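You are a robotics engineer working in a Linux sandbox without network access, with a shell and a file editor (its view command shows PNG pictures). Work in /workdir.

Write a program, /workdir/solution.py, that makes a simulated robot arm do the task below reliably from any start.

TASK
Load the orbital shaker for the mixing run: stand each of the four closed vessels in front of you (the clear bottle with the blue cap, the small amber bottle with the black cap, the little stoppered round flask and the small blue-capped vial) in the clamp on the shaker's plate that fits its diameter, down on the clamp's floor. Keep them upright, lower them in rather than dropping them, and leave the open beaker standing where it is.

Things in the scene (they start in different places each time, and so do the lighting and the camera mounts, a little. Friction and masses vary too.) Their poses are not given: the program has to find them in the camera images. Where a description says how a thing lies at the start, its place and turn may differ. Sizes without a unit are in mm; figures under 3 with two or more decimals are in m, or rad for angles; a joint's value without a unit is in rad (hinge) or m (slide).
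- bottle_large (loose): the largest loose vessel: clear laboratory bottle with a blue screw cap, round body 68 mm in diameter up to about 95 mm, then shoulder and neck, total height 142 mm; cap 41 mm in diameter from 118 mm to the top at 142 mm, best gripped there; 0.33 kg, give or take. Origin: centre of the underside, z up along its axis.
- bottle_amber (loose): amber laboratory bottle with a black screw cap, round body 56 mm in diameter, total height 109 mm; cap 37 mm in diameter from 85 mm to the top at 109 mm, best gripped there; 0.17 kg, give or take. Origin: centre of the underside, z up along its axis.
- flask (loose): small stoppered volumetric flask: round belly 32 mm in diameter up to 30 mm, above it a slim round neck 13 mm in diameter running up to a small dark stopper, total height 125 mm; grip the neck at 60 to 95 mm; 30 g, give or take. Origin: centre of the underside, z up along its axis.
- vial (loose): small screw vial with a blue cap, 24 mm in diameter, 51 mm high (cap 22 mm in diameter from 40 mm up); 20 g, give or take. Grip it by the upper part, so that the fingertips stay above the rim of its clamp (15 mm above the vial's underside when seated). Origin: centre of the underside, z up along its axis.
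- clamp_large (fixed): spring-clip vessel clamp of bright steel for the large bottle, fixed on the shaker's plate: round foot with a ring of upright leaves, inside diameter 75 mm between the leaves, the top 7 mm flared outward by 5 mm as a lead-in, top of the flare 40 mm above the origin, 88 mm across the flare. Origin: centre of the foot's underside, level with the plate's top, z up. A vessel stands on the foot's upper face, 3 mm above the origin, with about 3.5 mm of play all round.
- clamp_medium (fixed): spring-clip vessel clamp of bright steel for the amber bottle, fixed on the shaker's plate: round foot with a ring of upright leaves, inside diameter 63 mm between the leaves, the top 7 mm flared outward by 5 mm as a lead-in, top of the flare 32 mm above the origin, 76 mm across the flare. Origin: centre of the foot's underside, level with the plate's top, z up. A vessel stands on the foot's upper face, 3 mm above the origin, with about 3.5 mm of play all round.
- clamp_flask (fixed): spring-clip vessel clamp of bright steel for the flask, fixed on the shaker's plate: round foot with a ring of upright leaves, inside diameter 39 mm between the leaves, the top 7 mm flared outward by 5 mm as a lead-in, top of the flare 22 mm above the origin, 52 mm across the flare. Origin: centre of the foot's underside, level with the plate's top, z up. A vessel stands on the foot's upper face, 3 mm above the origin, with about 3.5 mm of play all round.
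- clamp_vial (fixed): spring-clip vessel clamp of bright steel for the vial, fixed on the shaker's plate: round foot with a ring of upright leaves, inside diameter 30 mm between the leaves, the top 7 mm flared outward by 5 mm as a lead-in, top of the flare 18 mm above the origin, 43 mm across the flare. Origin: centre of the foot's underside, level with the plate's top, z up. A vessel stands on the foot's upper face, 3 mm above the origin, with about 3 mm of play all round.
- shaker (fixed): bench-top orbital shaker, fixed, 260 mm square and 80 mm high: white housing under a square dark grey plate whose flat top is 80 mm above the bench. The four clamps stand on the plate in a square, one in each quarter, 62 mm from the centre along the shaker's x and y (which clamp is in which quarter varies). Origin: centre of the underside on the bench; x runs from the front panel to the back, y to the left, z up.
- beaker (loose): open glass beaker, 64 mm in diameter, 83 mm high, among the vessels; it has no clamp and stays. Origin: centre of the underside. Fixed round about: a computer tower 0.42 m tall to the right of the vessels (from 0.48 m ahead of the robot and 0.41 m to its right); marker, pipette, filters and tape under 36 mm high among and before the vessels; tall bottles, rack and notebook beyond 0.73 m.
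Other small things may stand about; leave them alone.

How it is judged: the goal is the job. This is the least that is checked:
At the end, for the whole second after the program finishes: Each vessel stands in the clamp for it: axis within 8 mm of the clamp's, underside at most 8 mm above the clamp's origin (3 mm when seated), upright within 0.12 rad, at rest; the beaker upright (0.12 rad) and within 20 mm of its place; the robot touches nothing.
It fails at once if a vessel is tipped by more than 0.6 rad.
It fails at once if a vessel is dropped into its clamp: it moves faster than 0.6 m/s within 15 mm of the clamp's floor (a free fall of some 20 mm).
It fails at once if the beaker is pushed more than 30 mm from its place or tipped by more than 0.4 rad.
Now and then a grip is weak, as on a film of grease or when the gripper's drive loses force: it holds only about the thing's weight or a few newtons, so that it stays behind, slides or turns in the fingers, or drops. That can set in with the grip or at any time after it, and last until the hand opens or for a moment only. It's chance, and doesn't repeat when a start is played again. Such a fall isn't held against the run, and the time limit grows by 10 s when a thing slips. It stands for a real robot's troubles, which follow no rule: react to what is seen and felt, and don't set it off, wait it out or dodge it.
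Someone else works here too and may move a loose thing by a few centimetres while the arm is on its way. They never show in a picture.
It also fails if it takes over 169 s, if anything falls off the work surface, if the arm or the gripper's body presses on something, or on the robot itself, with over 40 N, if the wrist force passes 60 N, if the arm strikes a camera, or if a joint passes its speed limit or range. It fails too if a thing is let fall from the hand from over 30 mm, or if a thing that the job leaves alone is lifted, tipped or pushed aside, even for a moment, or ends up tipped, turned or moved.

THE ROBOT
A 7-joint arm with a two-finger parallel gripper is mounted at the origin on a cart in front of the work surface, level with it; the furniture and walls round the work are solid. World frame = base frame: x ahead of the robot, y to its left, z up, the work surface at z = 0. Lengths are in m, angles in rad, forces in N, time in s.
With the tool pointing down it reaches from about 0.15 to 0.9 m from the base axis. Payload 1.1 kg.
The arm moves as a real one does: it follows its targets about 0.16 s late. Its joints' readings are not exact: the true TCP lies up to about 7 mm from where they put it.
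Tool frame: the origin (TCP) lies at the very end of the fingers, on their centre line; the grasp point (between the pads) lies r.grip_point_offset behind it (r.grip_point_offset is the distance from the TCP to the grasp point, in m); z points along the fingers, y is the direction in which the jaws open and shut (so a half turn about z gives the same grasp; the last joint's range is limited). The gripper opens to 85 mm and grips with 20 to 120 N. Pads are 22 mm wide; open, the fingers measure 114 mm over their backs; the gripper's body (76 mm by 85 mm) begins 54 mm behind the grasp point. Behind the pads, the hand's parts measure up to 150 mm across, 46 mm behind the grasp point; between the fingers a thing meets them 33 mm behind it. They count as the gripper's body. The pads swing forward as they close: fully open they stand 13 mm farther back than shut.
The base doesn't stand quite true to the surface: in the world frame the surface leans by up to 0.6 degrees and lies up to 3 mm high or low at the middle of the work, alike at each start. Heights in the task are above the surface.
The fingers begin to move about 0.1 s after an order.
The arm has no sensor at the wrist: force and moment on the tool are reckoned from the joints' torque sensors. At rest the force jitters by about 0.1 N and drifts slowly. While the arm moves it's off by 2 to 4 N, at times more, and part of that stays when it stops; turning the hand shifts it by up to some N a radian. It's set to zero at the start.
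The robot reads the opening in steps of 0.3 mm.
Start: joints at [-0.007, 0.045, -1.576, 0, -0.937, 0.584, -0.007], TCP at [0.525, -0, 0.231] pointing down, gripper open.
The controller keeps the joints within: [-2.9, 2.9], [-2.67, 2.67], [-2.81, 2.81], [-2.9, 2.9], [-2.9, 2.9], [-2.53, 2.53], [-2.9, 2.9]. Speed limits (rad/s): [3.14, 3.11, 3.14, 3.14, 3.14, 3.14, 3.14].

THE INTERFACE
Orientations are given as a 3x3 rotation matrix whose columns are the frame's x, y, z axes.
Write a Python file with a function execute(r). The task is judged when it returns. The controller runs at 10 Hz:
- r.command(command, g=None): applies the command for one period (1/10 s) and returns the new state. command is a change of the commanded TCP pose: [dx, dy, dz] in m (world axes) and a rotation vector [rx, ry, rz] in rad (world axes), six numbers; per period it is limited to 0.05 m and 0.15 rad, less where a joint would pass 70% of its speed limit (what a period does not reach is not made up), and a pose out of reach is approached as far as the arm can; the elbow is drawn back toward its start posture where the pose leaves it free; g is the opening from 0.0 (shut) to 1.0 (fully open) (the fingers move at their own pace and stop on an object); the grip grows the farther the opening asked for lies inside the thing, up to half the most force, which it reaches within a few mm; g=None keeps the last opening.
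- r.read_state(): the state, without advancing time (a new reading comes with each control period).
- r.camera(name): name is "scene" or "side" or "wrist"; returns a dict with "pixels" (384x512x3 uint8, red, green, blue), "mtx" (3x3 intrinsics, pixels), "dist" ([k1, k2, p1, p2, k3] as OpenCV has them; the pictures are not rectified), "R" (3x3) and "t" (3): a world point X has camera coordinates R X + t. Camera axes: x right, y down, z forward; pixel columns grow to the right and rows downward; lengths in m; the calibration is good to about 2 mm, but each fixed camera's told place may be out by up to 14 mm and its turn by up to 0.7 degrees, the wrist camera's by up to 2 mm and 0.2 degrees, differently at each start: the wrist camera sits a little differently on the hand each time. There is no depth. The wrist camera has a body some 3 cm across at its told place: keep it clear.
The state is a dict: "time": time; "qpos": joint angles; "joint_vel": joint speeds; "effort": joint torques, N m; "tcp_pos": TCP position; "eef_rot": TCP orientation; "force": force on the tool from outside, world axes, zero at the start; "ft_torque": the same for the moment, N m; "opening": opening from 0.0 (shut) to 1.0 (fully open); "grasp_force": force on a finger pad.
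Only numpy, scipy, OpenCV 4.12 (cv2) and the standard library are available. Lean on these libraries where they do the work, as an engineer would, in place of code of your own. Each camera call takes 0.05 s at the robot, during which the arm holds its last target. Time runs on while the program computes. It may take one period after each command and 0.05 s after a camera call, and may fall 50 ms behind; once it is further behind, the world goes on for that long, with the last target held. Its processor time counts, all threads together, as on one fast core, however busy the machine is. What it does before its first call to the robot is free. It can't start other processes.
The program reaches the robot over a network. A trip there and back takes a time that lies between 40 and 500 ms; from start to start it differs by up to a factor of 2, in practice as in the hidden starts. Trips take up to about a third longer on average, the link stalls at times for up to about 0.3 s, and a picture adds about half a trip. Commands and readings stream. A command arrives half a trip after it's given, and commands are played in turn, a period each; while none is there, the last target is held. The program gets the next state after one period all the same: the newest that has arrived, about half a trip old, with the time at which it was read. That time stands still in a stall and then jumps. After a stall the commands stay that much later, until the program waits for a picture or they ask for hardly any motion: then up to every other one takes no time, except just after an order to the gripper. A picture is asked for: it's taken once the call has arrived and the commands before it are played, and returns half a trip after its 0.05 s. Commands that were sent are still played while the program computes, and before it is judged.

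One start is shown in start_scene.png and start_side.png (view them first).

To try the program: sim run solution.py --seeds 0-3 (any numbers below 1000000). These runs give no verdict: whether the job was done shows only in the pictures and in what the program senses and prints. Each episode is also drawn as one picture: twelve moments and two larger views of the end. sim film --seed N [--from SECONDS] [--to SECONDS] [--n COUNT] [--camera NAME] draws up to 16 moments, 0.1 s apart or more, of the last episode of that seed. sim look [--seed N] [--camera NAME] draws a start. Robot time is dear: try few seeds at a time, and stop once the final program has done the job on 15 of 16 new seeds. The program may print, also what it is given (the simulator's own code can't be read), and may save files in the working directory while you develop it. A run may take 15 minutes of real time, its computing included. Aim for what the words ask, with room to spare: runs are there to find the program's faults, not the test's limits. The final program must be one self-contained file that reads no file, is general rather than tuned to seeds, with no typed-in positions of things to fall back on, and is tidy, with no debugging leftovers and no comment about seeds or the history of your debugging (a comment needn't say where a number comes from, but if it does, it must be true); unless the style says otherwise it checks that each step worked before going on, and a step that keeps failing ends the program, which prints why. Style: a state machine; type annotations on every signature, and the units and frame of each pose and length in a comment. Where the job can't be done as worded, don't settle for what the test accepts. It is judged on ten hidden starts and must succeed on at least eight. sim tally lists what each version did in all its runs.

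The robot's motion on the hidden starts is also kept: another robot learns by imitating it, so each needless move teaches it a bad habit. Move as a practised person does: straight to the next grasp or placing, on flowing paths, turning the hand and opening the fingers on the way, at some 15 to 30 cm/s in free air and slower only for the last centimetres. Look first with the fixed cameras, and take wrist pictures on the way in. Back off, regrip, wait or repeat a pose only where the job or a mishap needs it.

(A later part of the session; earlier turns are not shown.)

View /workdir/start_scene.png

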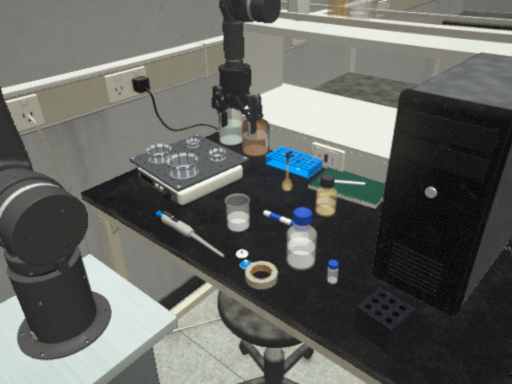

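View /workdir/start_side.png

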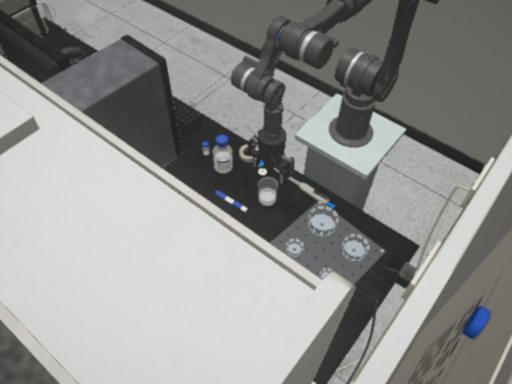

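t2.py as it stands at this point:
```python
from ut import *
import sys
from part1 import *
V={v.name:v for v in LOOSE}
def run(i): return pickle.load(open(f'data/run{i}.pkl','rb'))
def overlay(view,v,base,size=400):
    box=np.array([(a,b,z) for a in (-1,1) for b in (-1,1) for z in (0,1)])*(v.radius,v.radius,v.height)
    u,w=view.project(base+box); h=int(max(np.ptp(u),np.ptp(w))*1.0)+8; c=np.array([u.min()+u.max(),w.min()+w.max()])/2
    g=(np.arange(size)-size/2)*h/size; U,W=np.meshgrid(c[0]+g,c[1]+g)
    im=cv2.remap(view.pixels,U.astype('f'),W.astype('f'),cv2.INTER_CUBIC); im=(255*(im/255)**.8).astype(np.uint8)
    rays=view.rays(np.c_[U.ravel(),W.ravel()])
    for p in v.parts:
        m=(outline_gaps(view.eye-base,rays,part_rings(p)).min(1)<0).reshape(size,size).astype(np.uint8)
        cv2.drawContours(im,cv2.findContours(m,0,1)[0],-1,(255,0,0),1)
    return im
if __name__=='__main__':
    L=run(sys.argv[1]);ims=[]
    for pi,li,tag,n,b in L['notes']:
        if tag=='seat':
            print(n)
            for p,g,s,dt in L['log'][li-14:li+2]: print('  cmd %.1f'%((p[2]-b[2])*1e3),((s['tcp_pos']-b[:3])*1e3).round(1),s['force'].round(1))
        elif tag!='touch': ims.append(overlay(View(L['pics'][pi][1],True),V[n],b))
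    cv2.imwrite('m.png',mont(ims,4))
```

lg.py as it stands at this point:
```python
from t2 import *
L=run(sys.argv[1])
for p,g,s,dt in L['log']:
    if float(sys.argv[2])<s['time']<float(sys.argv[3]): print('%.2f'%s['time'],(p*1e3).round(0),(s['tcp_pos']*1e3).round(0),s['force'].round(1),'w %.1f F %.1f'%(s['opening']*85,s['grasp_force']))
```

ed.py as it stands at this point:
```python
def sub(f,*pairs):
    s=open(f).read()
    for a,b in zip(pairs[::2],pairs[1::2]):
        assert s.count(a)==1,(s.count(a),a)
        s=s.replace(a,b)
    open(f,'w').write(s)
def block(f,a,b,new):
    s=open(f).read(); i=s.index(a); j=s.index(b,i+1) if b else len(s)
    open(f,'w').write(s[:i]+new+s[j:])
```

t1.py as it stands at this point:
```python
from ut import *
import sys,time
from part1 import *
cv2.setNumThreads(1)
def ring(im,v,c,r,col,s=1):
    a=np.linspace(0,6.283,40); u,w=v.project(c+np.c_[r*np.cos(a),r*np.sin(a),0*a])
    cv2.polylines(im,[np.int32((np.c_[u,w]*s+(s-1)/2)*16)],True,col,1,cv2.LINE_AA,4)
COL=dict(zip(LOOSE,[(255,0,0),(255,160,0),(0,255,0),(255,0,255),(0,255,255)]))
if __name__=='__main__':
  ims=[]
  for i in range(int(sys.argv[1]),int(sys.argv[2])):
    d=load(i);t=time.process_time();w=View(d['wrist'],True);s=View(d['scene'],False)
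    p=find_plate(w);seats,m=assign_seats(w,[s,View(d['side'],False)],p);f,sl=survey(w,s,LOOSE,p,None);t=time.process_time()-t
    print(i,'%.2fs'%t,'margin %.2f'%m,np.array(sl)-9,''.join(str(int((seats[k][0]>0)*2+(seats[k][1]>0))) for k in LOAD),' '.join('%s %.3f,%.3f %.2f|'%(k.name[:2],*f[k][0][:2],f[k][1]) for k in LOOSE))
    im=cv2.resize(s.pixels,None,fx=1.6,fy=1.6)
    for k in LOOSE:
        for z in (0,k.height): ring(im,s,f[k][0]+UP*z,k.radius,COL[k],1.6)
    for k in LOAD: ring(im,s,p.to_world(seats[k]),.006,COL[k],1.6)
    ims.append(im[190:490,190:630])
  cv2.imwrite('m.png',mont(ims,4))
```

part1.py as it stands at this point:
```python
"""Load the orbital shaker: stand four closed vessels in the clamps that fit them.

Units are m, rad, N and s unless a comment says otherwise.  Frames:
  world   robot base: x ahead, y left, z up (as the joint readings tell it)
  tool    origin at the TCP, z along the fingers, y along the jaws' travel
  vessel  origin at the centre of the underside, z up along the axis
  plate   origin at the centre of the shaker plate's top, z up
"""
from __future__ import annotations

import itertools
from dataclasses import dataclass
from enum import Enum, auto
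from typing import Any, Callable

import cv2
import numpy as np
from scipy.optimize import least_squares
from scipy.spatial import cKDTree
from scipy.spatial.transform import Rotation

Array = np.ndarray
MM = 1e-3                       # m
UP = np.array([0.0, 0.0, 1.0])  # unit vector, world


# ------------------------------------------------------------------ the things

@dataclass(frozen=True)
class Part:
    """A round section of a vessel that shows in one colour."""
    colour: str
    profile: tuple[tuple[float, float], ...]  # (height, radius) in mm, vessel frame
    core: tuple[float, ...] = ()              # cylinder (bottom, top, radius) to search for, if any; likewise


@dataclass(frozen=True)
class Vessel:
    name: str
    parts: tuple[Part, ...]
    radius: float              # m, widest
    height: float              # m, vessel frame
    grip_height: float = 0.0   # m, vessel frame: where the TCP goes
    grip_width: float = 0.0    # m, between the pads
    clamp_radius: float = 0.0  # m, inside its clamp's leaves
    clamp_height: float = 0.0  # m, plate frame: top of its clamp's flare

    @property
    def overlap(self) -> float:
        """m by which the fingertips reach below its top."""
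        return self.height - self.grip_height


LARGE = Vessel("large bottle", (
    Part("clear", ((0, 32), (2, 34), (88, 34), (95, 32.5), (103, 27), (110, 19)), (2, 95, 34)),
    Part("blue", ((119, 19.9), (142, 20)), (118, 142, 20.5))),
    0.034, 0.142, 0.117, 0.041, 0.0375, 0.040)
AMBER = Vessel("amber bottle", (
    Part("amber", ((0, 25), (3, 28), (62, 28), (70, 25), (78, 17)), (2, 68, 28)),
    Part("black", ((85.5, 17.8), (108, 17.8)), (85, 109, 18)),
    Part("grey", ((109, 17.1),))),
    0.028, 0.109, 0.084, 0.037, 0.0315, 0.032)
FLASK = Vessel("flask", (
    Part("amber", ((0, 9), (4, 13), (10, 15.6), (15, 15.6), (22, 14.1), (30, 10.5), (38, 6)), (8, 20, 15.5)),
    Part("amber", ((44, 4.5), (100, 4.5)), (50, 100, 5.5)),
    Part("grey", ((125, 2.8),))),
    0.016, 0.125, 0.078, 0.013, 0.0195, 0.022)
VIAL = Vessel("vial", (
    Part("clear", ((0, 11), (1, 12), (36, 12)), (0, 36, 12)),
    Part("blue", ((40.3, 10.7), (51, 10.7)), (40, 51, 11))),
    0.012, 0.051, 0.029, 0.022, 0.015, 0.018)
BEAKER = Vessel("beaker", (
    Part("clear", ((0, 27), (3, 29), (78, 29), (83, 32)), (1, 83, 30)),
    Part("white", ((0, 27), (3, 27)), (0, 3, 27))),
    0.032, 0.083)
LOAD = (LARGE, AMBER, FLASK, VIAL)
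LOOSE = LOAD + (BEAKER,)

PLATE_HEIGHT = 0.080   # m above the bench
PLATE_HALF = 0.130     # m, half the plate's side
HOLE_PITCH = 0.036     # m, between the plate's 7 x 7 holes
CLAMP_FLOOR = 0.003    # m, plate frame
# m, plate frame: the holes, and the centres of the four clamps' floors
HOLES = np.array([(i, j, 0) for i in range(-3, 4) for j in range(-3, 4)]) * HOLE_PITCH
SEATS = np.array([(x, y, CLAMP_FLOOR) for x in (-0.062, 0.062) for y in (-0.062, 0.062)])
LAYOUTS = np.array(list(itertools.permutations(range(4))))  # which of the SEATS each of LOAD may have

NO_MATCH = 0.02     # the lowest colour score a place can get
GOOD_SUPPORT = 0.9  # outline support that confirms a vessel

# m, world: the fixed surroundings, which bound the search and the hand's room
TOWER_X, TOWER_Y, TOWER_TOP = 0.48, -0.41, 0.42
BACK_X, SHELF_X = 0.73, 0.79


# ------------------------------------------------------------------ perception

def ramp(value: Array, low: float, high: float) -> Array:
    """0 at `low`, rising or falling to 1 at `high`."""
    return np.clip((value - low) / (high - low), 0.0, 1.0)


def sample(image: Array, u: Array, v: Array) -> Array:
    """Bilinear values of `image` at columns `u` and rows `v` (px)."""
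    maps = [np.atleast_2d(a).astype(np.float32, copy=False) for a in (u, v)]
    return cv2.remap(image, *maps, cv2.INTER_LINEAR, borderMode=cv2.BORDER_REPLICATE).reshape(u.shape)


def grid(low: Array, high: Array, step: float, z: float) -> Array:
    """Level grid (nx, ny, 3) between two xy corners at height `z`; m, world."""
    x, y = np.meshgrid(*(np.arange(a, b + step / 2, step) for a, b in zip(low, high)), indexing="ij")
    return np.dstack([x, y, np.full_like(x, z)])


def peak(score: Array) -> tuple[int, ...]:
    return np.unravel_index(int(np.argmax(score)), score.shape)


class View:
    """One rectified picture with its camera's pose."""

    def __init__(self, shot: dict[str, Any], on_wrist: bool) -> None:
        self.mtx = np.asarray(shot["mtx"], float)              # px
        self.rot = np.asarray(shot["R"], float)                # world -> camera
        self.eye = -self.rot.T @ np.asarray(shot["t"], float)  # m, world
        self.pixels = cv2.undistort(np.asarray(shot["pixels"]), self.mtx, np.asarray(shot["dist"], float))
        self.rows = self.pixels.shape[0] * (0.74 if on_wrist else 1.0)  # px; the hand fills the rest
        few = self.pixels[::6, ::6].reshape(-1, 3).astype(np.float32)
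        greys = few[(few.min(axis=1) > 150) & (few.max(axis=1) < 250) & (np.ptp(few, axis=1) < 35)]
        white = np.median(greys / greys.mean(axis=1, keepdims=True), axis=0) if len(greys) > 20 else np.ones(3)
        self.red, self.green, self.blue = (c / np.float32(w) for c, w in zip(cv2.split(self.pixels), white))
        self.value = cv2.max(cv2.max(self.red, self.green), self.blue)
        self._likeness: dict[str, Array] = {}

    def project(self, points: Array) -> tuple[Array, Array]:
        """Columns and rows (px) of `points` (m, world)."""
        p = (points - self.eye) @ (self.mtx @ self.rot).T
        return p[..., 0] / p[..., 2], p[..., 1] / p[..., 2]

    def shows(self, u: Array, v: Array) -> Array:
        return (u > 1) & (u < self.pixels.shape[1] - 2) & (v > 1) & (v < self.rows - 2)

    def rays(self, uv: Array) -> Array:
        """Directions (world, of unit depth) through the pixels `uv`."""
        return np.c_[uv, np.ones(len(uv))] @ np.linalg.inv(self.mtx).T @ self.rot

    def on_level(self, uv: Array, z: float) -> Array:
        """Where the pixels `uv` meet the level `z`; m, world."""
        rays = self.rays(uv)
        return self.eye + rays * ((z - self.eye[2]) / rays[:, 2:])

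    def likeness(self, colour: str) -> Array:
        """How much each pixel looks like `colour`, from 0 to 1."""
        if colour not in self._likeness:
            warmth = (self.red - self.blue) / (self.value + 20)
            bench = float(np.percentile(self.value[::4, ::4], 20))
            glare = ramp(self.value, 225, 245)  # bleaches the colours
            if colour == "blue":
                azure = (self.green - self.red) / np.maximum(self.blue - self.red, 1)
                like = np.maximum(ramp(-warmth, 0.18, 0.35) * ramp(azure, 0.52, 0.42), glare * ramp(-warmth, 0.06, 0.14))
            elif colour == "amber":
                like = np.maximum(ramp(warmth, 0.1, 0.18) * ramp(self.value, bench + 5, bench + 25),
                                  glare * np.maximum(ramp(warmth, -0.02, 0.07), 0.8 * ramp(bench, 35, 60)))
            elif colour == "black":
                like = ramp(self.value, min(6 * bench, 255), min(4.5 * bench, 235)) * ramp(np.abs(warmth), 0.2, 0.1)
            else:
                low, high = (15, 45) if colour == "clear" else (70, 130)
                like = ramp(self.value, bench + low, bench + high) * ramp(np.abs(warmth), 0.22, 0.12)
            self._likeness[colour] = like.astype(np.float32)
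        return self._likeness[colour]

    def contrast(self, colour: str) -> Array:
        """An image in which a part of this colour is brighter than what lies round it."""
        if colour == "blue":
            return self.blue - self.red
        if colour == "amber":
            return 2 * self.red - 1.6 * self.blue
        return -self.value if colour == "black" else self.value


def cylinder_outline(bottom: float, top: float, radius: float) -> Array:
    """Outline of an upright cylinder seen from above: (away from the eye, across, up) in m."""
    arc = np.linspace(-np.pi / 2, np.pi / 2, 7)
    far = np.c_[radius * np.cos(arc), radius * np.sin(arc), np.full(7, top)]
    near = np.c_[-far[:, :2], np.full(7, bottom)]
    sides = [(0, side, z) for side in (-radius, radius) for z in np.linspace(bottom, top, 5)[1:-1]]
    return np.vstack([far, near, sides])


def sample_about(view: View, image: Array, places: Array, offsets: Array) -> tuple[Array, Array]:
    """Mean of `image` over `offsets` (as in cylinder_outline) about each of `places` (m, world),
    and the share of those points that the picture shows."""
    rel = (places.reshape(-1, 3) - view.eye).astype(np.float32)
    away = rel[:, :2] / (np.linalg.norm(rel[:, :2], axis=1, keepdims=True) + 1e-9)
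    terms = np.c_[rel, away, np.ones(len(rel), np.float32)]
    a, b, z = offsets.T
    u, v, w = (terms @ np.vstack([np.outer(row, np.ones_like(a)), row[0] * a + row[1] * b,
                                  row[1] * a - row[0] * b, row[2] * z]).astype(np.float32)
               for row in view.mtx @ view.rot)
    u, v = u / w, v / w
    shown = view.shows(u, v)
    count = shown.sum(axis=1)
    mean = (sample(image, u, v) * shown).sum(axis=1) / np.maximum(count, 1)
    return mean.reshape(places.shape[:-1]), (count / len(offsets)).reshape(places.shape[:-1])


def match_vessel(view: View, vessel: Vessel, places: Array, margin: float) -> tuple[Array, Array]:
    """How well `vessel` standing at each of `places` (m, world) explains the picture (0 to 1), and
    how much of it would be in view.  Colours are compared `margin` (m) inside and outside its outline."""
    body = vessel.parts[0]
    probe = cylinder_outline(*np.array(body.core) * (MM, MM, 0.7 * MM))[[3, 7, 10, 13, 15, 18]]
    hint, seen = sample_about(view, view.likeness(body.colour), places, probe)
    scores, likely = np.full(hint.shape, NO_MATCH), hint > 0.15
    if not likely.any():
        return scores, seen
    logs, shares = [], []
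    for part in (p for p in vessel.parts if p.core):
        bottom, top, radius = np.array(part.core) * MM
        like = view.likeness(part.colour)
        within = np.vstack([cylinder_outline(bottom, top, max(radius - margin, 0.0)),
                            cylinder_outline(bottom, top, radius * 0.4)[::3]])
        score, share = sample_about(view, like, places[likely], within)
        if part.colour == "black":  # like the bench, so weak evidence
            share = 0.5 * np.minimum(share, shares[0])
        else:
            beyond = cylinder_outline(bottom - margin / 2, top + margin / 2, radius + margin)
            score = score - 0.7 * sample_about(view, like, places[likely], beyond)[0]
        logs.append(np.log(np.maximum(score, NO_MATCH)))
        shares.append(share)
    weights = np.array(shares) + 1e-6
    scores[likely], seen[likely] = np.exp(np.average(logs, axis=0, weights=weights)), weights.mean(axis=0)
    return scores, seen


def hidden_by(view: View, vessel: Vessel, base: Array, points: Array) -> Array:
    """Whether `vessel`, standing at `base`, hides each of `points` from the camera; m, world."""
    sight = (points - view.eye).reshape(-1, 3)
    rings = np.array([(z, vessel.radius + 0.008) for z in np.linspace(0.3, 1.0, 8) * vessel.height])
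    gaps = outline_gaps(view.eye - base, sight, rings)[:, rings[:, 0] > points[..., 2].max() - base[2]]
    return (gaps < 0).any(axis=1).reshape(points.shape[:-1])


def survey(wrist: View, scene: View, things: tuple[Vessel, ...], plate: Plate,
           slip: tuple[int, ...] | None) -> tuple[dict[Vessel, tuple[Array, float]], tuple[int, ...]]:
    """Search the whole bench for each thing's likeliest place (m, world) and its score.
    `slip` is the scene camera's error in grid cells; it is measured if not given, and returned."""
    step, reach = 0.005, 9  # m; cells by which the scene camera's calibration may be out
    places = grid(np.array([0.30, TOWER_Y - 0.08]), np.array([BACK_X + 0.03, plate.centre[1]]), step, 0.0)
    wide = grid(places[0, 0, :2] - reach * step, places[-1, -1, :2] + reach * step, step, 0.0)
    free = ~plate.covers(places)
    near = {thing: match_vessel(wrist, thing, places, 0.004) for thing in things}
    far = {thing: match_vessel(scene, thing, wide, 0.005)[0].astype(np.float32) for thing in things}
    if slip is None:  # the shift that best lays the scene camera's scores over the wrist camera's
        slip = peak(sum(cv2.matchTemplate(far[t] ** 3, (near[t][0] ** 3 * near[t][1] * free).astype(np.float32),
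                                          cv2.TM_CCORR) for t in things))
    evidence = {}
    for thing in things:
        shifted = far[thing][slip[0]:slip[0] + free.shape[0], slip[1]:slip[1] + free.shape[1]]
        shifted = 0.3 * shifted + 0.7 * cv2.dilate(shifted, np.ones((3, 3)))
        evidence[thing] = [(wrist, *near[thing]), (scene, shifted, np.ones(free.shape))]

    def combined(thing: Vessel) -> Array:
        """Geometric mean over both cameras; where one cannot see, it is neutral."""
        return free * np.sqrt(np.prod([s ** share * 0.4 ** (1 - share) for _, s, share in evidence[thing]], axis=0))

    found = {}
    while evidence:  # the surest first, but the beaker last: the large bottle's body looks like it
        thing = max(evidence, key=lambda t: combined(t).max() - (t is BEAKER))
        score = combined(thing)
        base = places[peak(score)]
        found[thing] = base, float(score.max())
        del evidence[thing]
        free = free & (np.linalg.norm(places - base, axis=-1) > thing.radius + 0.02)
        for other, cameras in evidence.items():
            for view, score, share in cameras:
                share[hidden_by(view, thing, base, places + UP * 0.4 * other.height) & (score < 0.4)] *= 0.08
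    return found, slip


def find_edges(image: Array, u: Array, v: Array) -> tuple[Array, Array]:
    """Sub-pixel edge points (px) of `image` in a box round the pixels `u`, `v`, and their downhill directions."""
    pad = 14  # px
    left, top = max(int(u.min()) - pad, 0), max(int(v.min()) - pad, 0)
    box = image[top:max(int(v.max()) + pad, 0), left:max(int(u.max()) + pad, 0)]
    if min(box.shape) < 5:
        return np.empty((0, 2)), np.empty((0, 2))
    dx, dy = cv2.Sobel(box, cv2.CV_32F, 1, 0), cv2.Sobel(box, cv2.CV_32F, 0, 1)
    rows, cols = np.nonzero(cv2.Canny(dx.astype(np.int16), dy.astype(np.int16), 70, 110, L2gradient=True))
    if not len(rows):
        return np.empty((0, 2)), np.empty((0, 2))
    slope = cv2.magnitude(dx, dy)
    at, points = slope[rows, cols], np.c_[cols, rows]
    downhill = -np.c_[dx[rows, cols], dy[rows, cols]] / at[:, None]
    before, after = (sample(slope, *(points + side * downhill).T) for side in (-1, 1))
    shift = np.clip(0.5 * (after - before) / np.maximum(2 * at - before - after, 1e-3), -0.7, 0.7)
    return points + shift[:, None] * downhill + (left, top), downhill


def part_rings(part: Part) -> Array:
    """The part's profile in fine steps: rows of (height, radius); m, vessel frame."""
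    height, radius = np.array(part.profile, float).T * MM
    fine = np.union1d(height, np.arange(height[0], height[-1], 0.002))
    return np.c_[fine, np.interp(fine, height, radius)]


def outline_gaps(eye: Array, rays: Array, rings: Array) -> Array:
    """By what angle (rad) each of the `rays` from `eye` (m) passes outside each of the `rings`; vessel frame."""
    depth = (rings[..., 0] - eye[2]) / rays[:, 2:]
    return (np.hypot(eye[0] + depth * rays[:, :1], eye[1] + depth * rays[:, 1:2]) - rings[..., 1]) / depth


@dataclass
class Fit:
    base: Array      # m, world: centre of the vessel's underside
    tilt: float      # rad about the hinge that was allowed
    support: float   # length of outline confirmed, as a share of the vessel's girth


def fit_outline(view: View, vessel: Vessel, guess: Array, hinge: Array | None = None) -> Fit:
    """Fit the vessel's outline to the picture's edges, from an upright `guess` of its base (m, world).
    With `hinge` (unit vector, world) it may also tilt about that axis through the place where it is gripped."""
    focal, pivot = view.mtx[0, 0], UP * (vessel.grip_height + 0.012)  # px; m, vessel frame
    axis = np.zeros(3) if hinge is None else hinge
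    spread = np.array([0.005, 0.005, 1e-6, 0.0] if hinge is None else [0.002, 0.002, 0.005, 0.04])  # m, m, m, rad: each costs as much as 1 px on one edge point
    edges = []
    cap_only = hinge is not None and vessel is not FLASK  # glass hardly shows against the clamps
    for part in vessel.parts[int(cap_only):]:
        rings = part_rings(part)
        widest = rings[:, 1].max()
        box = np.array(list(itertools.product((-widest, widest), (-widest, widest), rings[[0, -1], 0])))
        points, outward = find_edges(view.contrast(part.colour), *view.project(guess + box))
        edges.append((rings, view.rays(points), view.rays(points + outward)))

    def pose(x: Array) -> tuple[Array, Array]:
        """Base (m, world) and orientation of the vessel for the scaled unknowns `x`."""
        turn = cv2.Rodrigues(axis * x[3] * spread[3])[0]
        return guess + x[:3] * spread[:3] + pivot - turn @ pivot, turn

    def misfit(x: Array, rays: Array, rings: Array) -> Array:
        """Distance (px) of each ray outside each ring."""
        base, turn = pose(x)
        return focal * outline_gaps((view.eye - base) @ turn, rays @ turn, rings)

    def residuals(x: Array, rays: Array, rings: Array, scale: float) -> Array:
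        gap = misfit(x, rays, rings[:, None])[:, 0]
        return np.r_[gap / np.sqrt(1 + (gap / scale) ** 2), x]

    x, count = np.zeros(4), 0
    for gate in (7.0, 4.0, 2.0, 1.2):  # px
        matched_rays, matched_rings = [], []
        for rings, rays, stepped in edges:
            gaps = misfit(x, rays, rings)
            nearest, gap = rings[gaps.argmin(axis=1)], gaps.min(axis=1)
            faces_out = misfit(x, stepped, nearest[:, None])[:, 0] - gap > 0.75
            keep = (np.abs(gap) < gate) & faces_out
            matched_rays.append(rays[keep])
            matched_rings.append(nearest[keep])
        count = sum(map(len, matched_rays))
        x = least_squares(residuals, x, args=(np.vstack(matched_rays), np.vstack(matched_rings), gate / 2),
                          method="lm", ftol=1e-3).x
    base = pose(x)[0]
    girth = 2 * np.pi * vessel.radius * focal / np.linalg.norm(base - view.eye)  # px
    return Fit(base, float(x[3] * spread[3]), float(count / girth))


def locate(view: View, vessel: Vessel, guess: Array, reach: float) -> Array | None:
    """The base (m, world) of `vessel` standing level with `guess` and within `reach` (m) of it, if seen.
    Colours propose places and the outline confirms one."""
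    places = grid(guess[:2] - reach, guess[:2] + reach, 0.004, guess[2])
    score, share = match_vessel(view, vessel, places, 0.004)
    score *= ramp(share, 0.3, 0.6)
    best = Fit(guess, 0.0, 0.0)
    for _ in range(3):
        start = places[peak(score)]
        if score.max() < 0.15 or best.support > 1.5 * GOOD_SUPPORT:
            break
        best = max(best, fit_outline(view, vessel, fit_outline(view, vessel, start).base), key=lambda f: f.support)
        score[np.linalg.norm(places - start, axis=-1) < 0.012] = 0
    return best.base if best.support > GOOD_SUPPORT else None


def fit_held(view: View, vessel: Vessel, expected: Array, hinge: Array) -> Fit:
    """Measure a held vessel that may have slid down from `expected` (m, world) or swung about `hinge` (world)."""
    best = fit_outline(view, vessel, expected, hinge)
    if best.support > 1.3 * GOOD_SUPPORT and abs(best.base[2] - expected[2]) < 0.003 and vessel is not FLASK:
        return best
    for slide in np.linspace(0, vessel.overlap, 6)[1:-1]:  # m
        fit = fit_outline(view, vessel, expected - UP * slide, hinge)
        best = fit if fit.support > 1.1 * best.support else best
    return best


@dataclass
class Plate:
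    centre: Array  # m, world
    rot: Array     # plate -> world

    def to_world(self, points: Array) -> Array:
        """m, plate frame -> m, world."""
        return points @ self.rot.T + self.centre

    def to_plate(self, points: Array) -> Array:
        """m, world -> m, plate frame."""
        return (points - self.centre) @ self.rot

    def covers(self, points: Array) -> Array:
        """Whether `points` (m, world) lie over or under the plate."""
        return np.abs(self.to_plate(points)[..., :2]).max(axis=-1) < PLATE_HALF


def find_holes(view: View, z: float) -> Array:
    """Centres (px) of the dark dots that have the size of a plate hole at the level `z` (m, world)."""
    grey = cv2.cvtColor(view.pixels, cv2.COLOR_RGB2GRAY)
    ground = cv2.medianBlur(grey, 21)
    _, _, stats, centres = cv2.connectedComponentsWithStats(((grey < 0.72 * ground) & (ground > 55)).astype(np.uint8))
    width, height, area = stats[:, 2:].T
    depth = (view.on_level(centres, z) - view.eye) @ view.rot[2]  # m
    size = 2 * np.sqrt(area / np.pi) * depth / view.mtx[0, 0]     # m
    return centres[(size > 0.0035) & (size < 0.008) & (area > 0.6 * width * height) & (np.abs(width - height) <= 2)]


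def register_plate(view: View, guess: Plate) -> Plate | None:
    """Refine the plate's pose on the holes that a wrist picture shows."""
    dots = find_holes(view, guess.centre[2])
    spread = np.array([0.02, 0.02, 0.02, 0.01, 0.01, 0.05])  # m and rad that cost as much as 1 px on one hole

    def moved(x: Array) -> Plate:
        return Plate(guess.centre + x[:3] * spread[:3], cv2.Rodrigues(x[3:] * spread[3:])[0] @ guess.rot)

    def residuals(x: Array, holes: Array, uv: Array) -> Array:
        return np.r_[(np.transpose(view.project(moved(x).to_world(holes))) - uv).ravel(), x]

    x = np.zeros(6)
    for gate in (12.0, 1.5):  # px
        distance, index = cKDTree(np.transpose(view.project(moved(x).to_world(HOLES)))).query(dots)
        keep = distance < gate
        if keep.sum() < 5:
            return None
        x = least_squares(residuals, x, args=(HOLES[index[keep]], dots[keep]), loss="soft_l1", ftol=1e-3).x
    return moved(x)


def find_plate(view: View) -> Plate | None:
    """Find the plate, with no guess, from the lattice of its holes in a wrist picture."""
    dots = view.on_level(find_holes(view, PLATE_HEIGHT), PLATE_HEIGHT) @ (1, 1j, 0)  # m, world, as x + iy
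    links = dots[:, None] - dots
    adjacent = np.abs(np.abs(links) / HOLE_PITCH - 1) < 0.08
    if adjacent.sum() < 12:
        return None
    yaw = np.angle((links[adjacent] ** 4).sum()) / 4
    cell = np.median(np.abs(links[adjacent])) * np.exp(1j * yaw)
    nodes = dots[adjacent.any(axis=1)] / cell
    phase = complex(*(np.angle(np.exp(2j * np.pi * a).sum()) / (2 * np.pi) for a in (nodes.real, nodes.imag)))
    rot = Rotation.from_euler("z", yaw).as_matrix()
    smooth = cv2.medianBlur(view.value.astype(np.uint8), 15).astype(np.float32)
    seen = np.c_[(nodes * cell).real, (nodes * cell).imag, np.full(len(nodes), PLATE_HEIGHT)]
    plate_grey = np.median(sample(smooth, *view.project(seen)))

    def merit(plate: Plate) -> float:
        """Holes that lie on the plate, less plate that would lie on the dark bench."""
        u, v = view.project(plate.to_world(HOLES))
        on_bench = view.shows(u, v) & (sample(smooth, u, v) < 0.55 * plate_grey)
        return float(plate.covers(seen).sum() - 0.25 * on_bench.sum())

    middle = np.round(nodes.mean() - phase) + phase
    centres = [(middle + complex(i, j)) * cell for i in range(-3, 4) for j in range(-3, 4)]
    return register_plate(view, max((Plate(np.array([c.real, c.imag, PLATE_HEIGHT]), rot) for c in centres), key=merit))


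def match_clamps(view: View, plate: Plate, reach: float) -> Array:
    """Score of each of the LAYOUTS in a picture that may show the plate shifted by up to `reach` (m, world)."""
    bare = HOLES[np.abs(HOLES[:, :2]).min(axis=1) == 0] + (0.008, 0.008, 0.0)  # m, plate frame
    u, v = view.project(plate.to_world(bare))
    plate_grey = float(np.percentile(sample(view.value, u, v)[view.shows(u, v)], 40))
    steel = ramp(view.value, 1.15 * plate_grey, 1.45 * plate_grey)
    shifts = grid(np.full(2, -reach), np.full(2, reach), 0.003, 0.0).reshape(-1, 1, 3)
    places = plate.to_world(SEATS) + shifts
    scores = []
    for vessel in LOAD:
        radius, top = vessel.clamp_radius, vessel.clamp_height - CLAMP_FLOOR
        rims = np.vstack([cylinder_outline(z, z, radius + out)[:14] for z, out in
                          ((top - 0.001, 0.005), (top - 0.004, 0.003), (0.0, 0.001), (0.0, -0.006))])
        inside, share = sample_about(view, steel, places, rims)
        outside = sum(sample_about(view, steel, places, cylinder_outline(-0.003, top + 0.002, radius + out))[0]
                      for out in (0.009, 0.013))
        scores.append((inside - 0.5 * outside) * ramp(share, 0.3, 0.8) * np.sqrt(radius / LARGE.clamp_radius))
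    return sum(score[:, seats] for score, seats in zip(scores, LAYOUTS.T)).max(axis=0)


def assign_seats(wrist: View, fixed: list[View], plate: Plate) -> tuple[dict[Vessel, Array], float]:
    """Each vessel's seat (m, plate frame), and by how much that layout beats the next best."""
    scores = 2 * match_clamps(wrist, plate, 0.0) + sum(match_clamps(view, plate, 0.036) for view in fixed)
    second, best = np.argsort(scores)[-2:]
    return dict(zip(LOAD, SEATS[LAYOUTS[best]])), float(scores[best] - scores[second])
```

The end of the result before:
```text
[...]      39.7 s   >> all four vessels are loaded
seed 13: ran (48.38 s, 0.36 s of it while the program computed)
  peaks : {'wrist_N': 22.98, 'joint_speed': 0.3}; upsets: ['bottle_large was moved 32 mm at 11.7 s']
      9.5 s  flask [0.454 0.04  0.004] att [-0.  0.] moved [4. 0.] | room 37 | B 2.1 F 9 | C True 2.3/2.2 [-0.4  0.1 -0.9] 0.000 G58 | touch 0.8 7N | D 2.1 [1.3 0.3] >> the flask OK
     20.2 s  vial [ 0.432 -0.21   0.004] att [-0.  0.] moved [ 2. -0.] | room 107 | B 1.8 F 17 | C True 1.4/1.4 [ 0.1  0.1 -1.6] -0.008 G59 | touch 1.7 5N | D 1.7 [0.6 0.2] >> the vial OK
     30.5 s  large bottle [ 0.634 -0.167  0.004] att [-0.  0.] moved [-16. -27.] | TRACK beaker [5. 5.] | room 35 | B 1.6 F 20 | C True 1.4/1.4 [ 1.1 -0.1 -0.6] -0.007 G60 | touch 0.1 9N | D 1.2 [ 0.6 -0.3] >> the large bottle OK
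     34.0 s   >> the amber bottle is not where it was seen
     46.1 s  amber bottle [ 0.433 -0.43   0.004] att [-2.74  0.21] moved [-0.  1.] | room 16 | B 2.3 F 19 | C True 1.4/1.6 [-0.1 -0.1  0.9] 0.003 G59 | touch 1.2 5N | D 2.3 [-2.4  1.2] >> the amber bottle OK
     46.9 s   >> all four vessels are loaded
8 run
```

```bash
cd /workdir; python3 - <<'E'
from t2 import *
L=run(8);F=np.array([np.linalg.norm(s['force']) for p,g,s,dt in L['log']]);print([(round(L['log'][i][2]['time'],1),L['log'][i][2]['force'].round().tolist()) for i in np.nonzero(F>20)[0]])
def pic(i,tag,n,k=0,o=0):
    L=run(i);return [L['pics'][x[0]+o][1]['pixels'] for x in L['notes'] if x[2]==tag and x[3]==n][k]
def z(im): return cv2.resize(im[140:332,106:362],None,fx=2,fy=2,interpolation=cv2.INTER_CUBIC)
cv2.imwrite('m.png',mont([pic(13,'A','amber bottle',0,-2),pic(4,'A','flask'),z(pic(11,'B','flask',1)),z(pic(11,'D','flask')),z(pic(11,'B','large bottle')),z(pic(11,'C','large bottle')),z(pic(10,'B','flask')),z(pic(10,'C','flask'))],4))
E
python3 lg.py 11 3.9 5.6; echo; python3 lg.py 11 25.5 26.8
```

View /workdir/m.png

```text
[(5.2, [-3.0, 6.0, 22.0]), (5.2, [-3.0, 6.0, 22.0]), (5.3, [-3.0, 6.0, 19.0])]
3.99 [ 635. -259.  119.] [ 635. -260.  120.] [0.3 0.  2.1] w 69.0 F 0.0
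4.08 [ 635. -259.  120.] [ 636. -260.  120.] [-0.3 -0.3  2.3] w 69.0 F 0.0
4.60 [ 635. -259.  121.] [ 636. -260.  120.] [-2.7  1.6 20.8] w 40.4 F 58.1
4.68 [ 635. -259.  126.] [ 636. -260.  120.] [-2.5  1.4 20.8] w 40.4 F 58.1
4.80 [ 635. -259.  136.] [ 636. -260.  120.] [-2.1  1.2 15.9] w 40.4 F 58.1
4.89 [ 635. -259.  153.] [ 636. -260.  120.] [ 0.5 -1.   2. ] w 40.4 F 58.0
5.00 [ 635. -257.  173.] [ 633. -258.  123.] [-0.6 -1.4 -4.9] w 40.2 F 57.8
5.09 [ 633. -251.  194.] [ 633. -258.  135.] [-2.3 -1.7 -4.5] w 40.2 F 57.8
5.17 [ 629. -238.  210.] [ 634. -258.  150.] [ 0.5 -2.2 -3.9] w 40.2 F 57.9
5.30 [ 624. -220.  221.] [ 635. -255.  180.] [-1.3 -0.7 -2.8] w 40.2 F 58.0
5.39 [ 618. -197.  228.] [ 633. -247.  198.] [ 0.5 -1.3 -1.6] w 40.2 F 58.0
5.47 [ 611. -172.  233.] [ 631. -237.  210.] [-0.  -1.6 -5.2] w 40.2 F 58.0

25.53 [708. -22.  81.] [708. -22.  81.] [-0.1 -2.9  1.6] w 33.9 F 0.0
25.62 [708. -22.  82.] [708. -22.  81.] [ 0.  -2.   1.9] w 20.2 F 0.0
25.95 [708. -22.  83.] [709. -22.  81.] [-0.  -1.8  3.1] w 12.1 F 19.1
26.07 [708. -22.  87.] [709. -22.  81.] [-0.4 -2.2  3.5] w 12.6 F 1.7
26.17 [708. -22.  97.] [708. -22.  81.] [-0.8 -2.   3.8] w 12.6 F 1.5
26.27 [708. -22. 114.] [706. -21.  81.] [-1.  -2.8  0.5] w 12.6 F 1.5
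26.37 [708. -21. 136.] [706. -21.  87.] [-0.6 -1.5 -0.6] w 12.6 F 1.5
26.47 [708. -17. 159.] [707. -21. 101.] [ 0.3  0.6 -1.6] w 12.6 F 1.1
26.57 [708.  -8. 177.] [708. -20. 120.] [ 0.7 -0.5 -1.5] w 12.6 F 0.9
26.67 [708.  -8. 177.] [709. -19. 142.] [-0.7 -2.8  0.9] w 5.3 F 0.0
26.77 [708. -10. 175.] [710. -14. 163.] [ 1.6 -1.2  1.7] w 5.1 F 0.0
```

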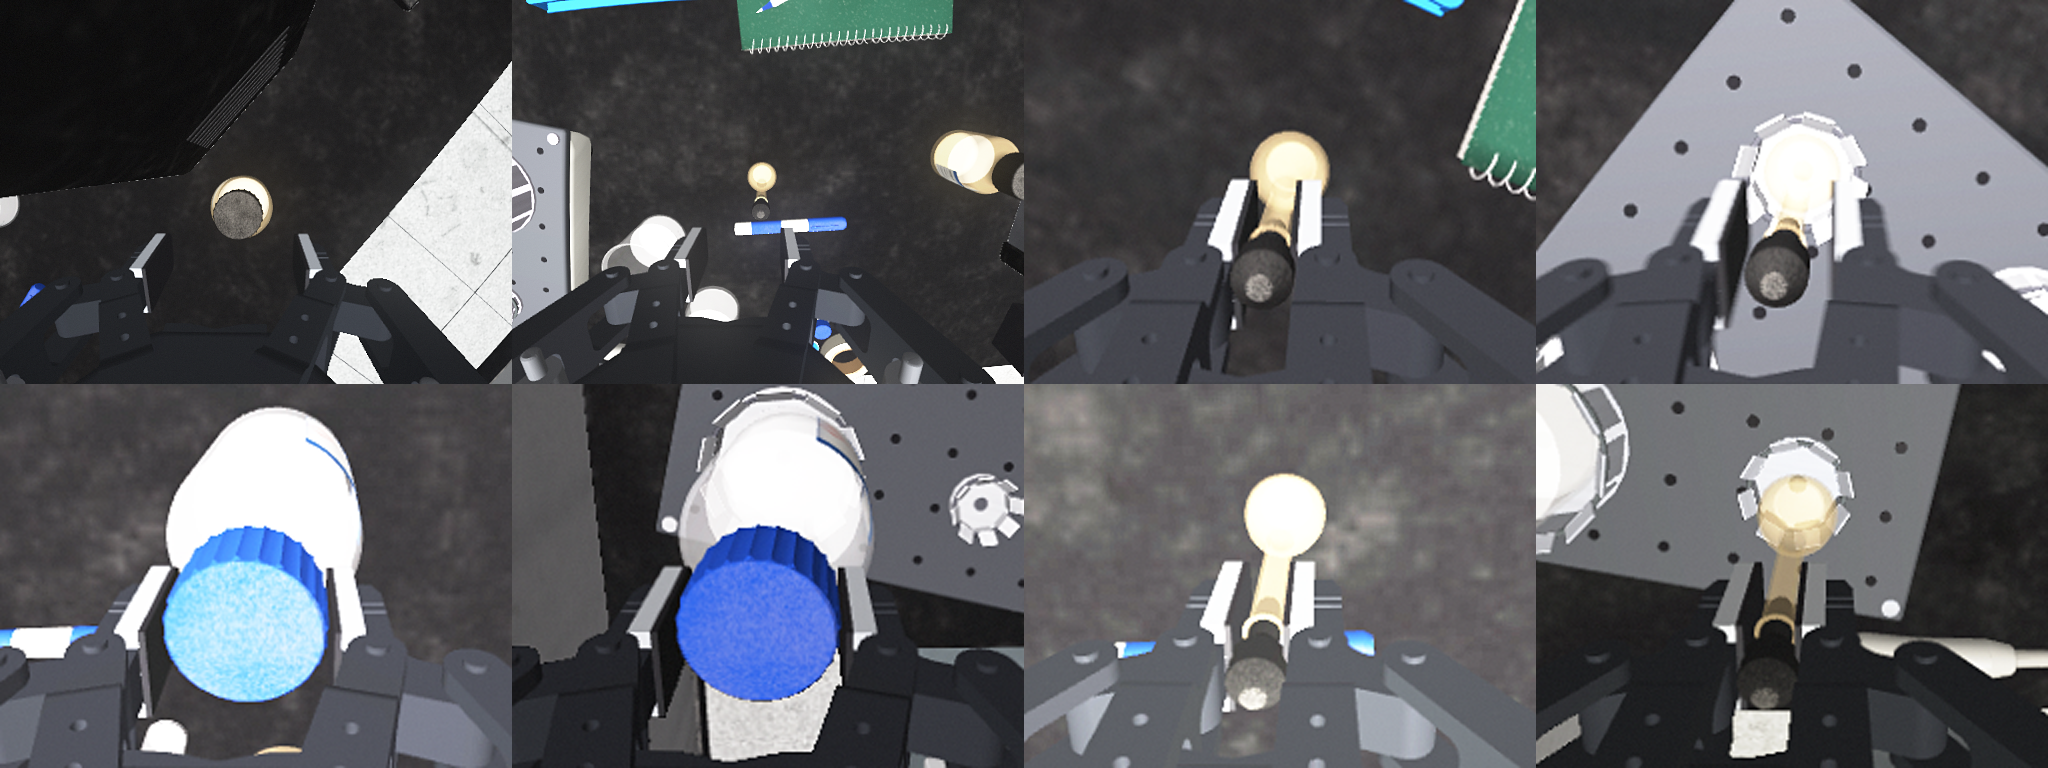

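```bash
cd /workdir; export OMP_NUM_THREADS=1 OPENBLAS_NUM_THREADS=1; python3 - <<'E'
from ed import *
sub('part1.py',"bench = float(np.percentile(self.value[::4, ::4], 20))","bench = max(float(np.percentile(self.value[::4, ::4], 20)), 24.0)  # the tower is darker still",
'''    best = Fit(guess, 0.0, 0.0)
''','''    best = fit_outline(view, vessel, guess)
''','''        start = places[peak(score)]
        if score.max() < 0.15 or best.support > 1.5 * GOOD_SUPPORT:
            break
        best = max(best, fit_outline(view, vessel, fit_outline(view, vessel, start).base), key=lambda f: f.support)
        score[np.linalg.norm(places - start, axis=-1) < 0.012] = 0
''','''        start = places[peak(score)]
        best = max(best, fit_outline(view, vessel, fit_outline(view, vessel, start).base), key=lambda f: f.support)
        score[np.linalg.norm(places - start, axis=-1) < 0.012] = 0
        if score.max() < 0.15 or best.support > 1.5 * GOOD_SUPPORT:
            break
''')
E
python3 t1.py 0 48 > a.txt; python3 - <<'E'
import re,numpy as np
for a,b in zip(open('a.txt'),open('b.txt')):
    f=lambda l:np.array(re.findall(r'(-?\d\.\d+),(-?\d\.\d+)',l),float)
    if abs(f(a)-f(b)).max()>.006: print(a,b)
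from t2 import *
import collections
S=collections.defaultdict(list)
for i in (4,7,8,9,10,11,12,13):
    L=run(i)
    for pi,li,tag,n,b in L['notes']:
        if tag not in 'ABCD': continue
        v=V[n];view=View(L['pics'][pi][1],True);h=-view.rot[0];fr=np.c_[np.cross(h,UP),h,UP]
        if tag=='A':
            for d in ((.03,0,0),(-.02,.02,0),(0,-.01,0),(.006,0,0)):
                r=locate(view,v,b+d,.076)
                if r is None or np.linalg.norm(r-b)>.0015: print('A',i,n,d,None if r is None else r-b)
            for o in LOAD:
                if o is not v and (r:=locate(view,o,b,.02)) is not None: print('confuse',i,n,'as',o.name,fit_outline(view,o,r).support)
            S[n+' Asup'].append(round(fit_outline(view,v,b).support,1))
        if tag=='B': cam=view.rot@(b-view.eye)
        if tag=='C':
            e=view.eye+view.rot.T@cam;f=fit_held(view,v,e,h);S[n].append('%.1f/%.0f'%((f.base-e)[2]*1e3,f.tilt*1e3))
for k in S: print(k,*S[k])
L=run(8);t=np.array([s['time'] for p,g,s,dt in L['log']]);F=np.array([s['force'] for p,g,s,dt in L['log']])
print([(t[i].round(1).item(),F[i].round().tolist()) for i in np.nonzero(np.linalg.norm(F,axis=1)>7)[0]])
E
sim film --seed 8 --from 3.4 --to 7 --n 12 --camera side
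```

```text
confuse 4 flask as vial 1.116992697732375
confuse 7 amber bottle as vial 1.076714283013972
confuse 7 flask as vial 1.224949104502426
confuse 8 flask as vial 1.2240111047908138
confuse 9 flask as vial 1.1847145006432727
confuse 10 amber bottle as vial 1.0216207572630134
confuse 10 amber bottle as vial 0.9591760117792671
confuse 10 flask as vial 0.9817609180646014
confuse 11 flask as vial 1.0975365374548036
confuse 11 flask as vial 1.1644020371497428
confuse 11 flask as vial 1.1460732594440715
confuse 11 amber bottle as vial 0.9538748992888918
confuse 12 large bottle as amber bottle 0.9257049905142327
confuse 12 flask as vial 1.160675709614494
confuse 13 flask as vial 1.0957667206052086
flask Asup 1.8 1.7 1.7 1.8 1.6 1.2 1.3 1.3 1.6 1.7 1.6
flask -1.6/-6 -2.7/-11 -2.2/-7 -2.2/-15 -1.9/-14 0.3/-13 0.1/-13 -2.1/-12 -2.2/-11
amber bottle Asup 2.2 2.5 2.2 2.3 2.2 2.1 2.2 2.6 2.4
amber bottle 0.5/-4 -0.7/2 -0.2/33 0.6/-6 -0.3/-4 -0.1/27 1.4/13 -1.2/9
vial Asup 1.9 2.1 2.1 2.2 2.0 2.3 2.0 2.0
vial -3.2/-12 -0.9/-24 -0.4/15 -1.2/-21 -2.8/-24 -2.2/-15 -3.2/-6 -3.0/-16
large bottle Asup 1.3 1.8 1.6 1.6 1.8 1.8 1.4 1.5
large bottle -3.6/24 -2.0/-3 -2.6/-10 -3.7/-13 -4.0/-26 -2.0/22 -5.0/11 -2.4/-0
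[(5.2, [-3.0, 6.0, 22.0]), (5.2, [-3.0, 6.0, 22.0]), (5.4, [-3.0, 6.0, 19.0]), (5.6, [-0.0, 6.0, -4.0]), (11.7, [-2.0, 1.0, 9.0]), (11.8, [-3.0, 0.0, 12.0]), (11.9, [-3.0, 0.0, 12.0]), (15.4, [-1.0, 3.0, 17.0]), (16.2, [2.0, 5.0, 15.0]), (16.3, [2.0, 5.0, 15.0]), (16.4, [1.0, 5.0, 11.0]), (21.2, [-3.0, -1.0, 8.0]), (21.3, [-3.0, -1.0, 12.0]), (21.4, [-3.0, -1.0, 13.0]), (26.9, [0.0, 5.0, 7.0]), (27.0, [0.0, 5.0, 7.0]), (27.1, [0.0, 5.0, 7.0]), (32.0, [-1.0, 1.0, 8.0]), (32.1, [-1.0, 1.0, 8.0]), (42.3, [-2.0, 1.0, 8.0]), (42.4, [-3.0, 1.0, 8.0])]
picture: /workdir/pics/part_2_8.png
```

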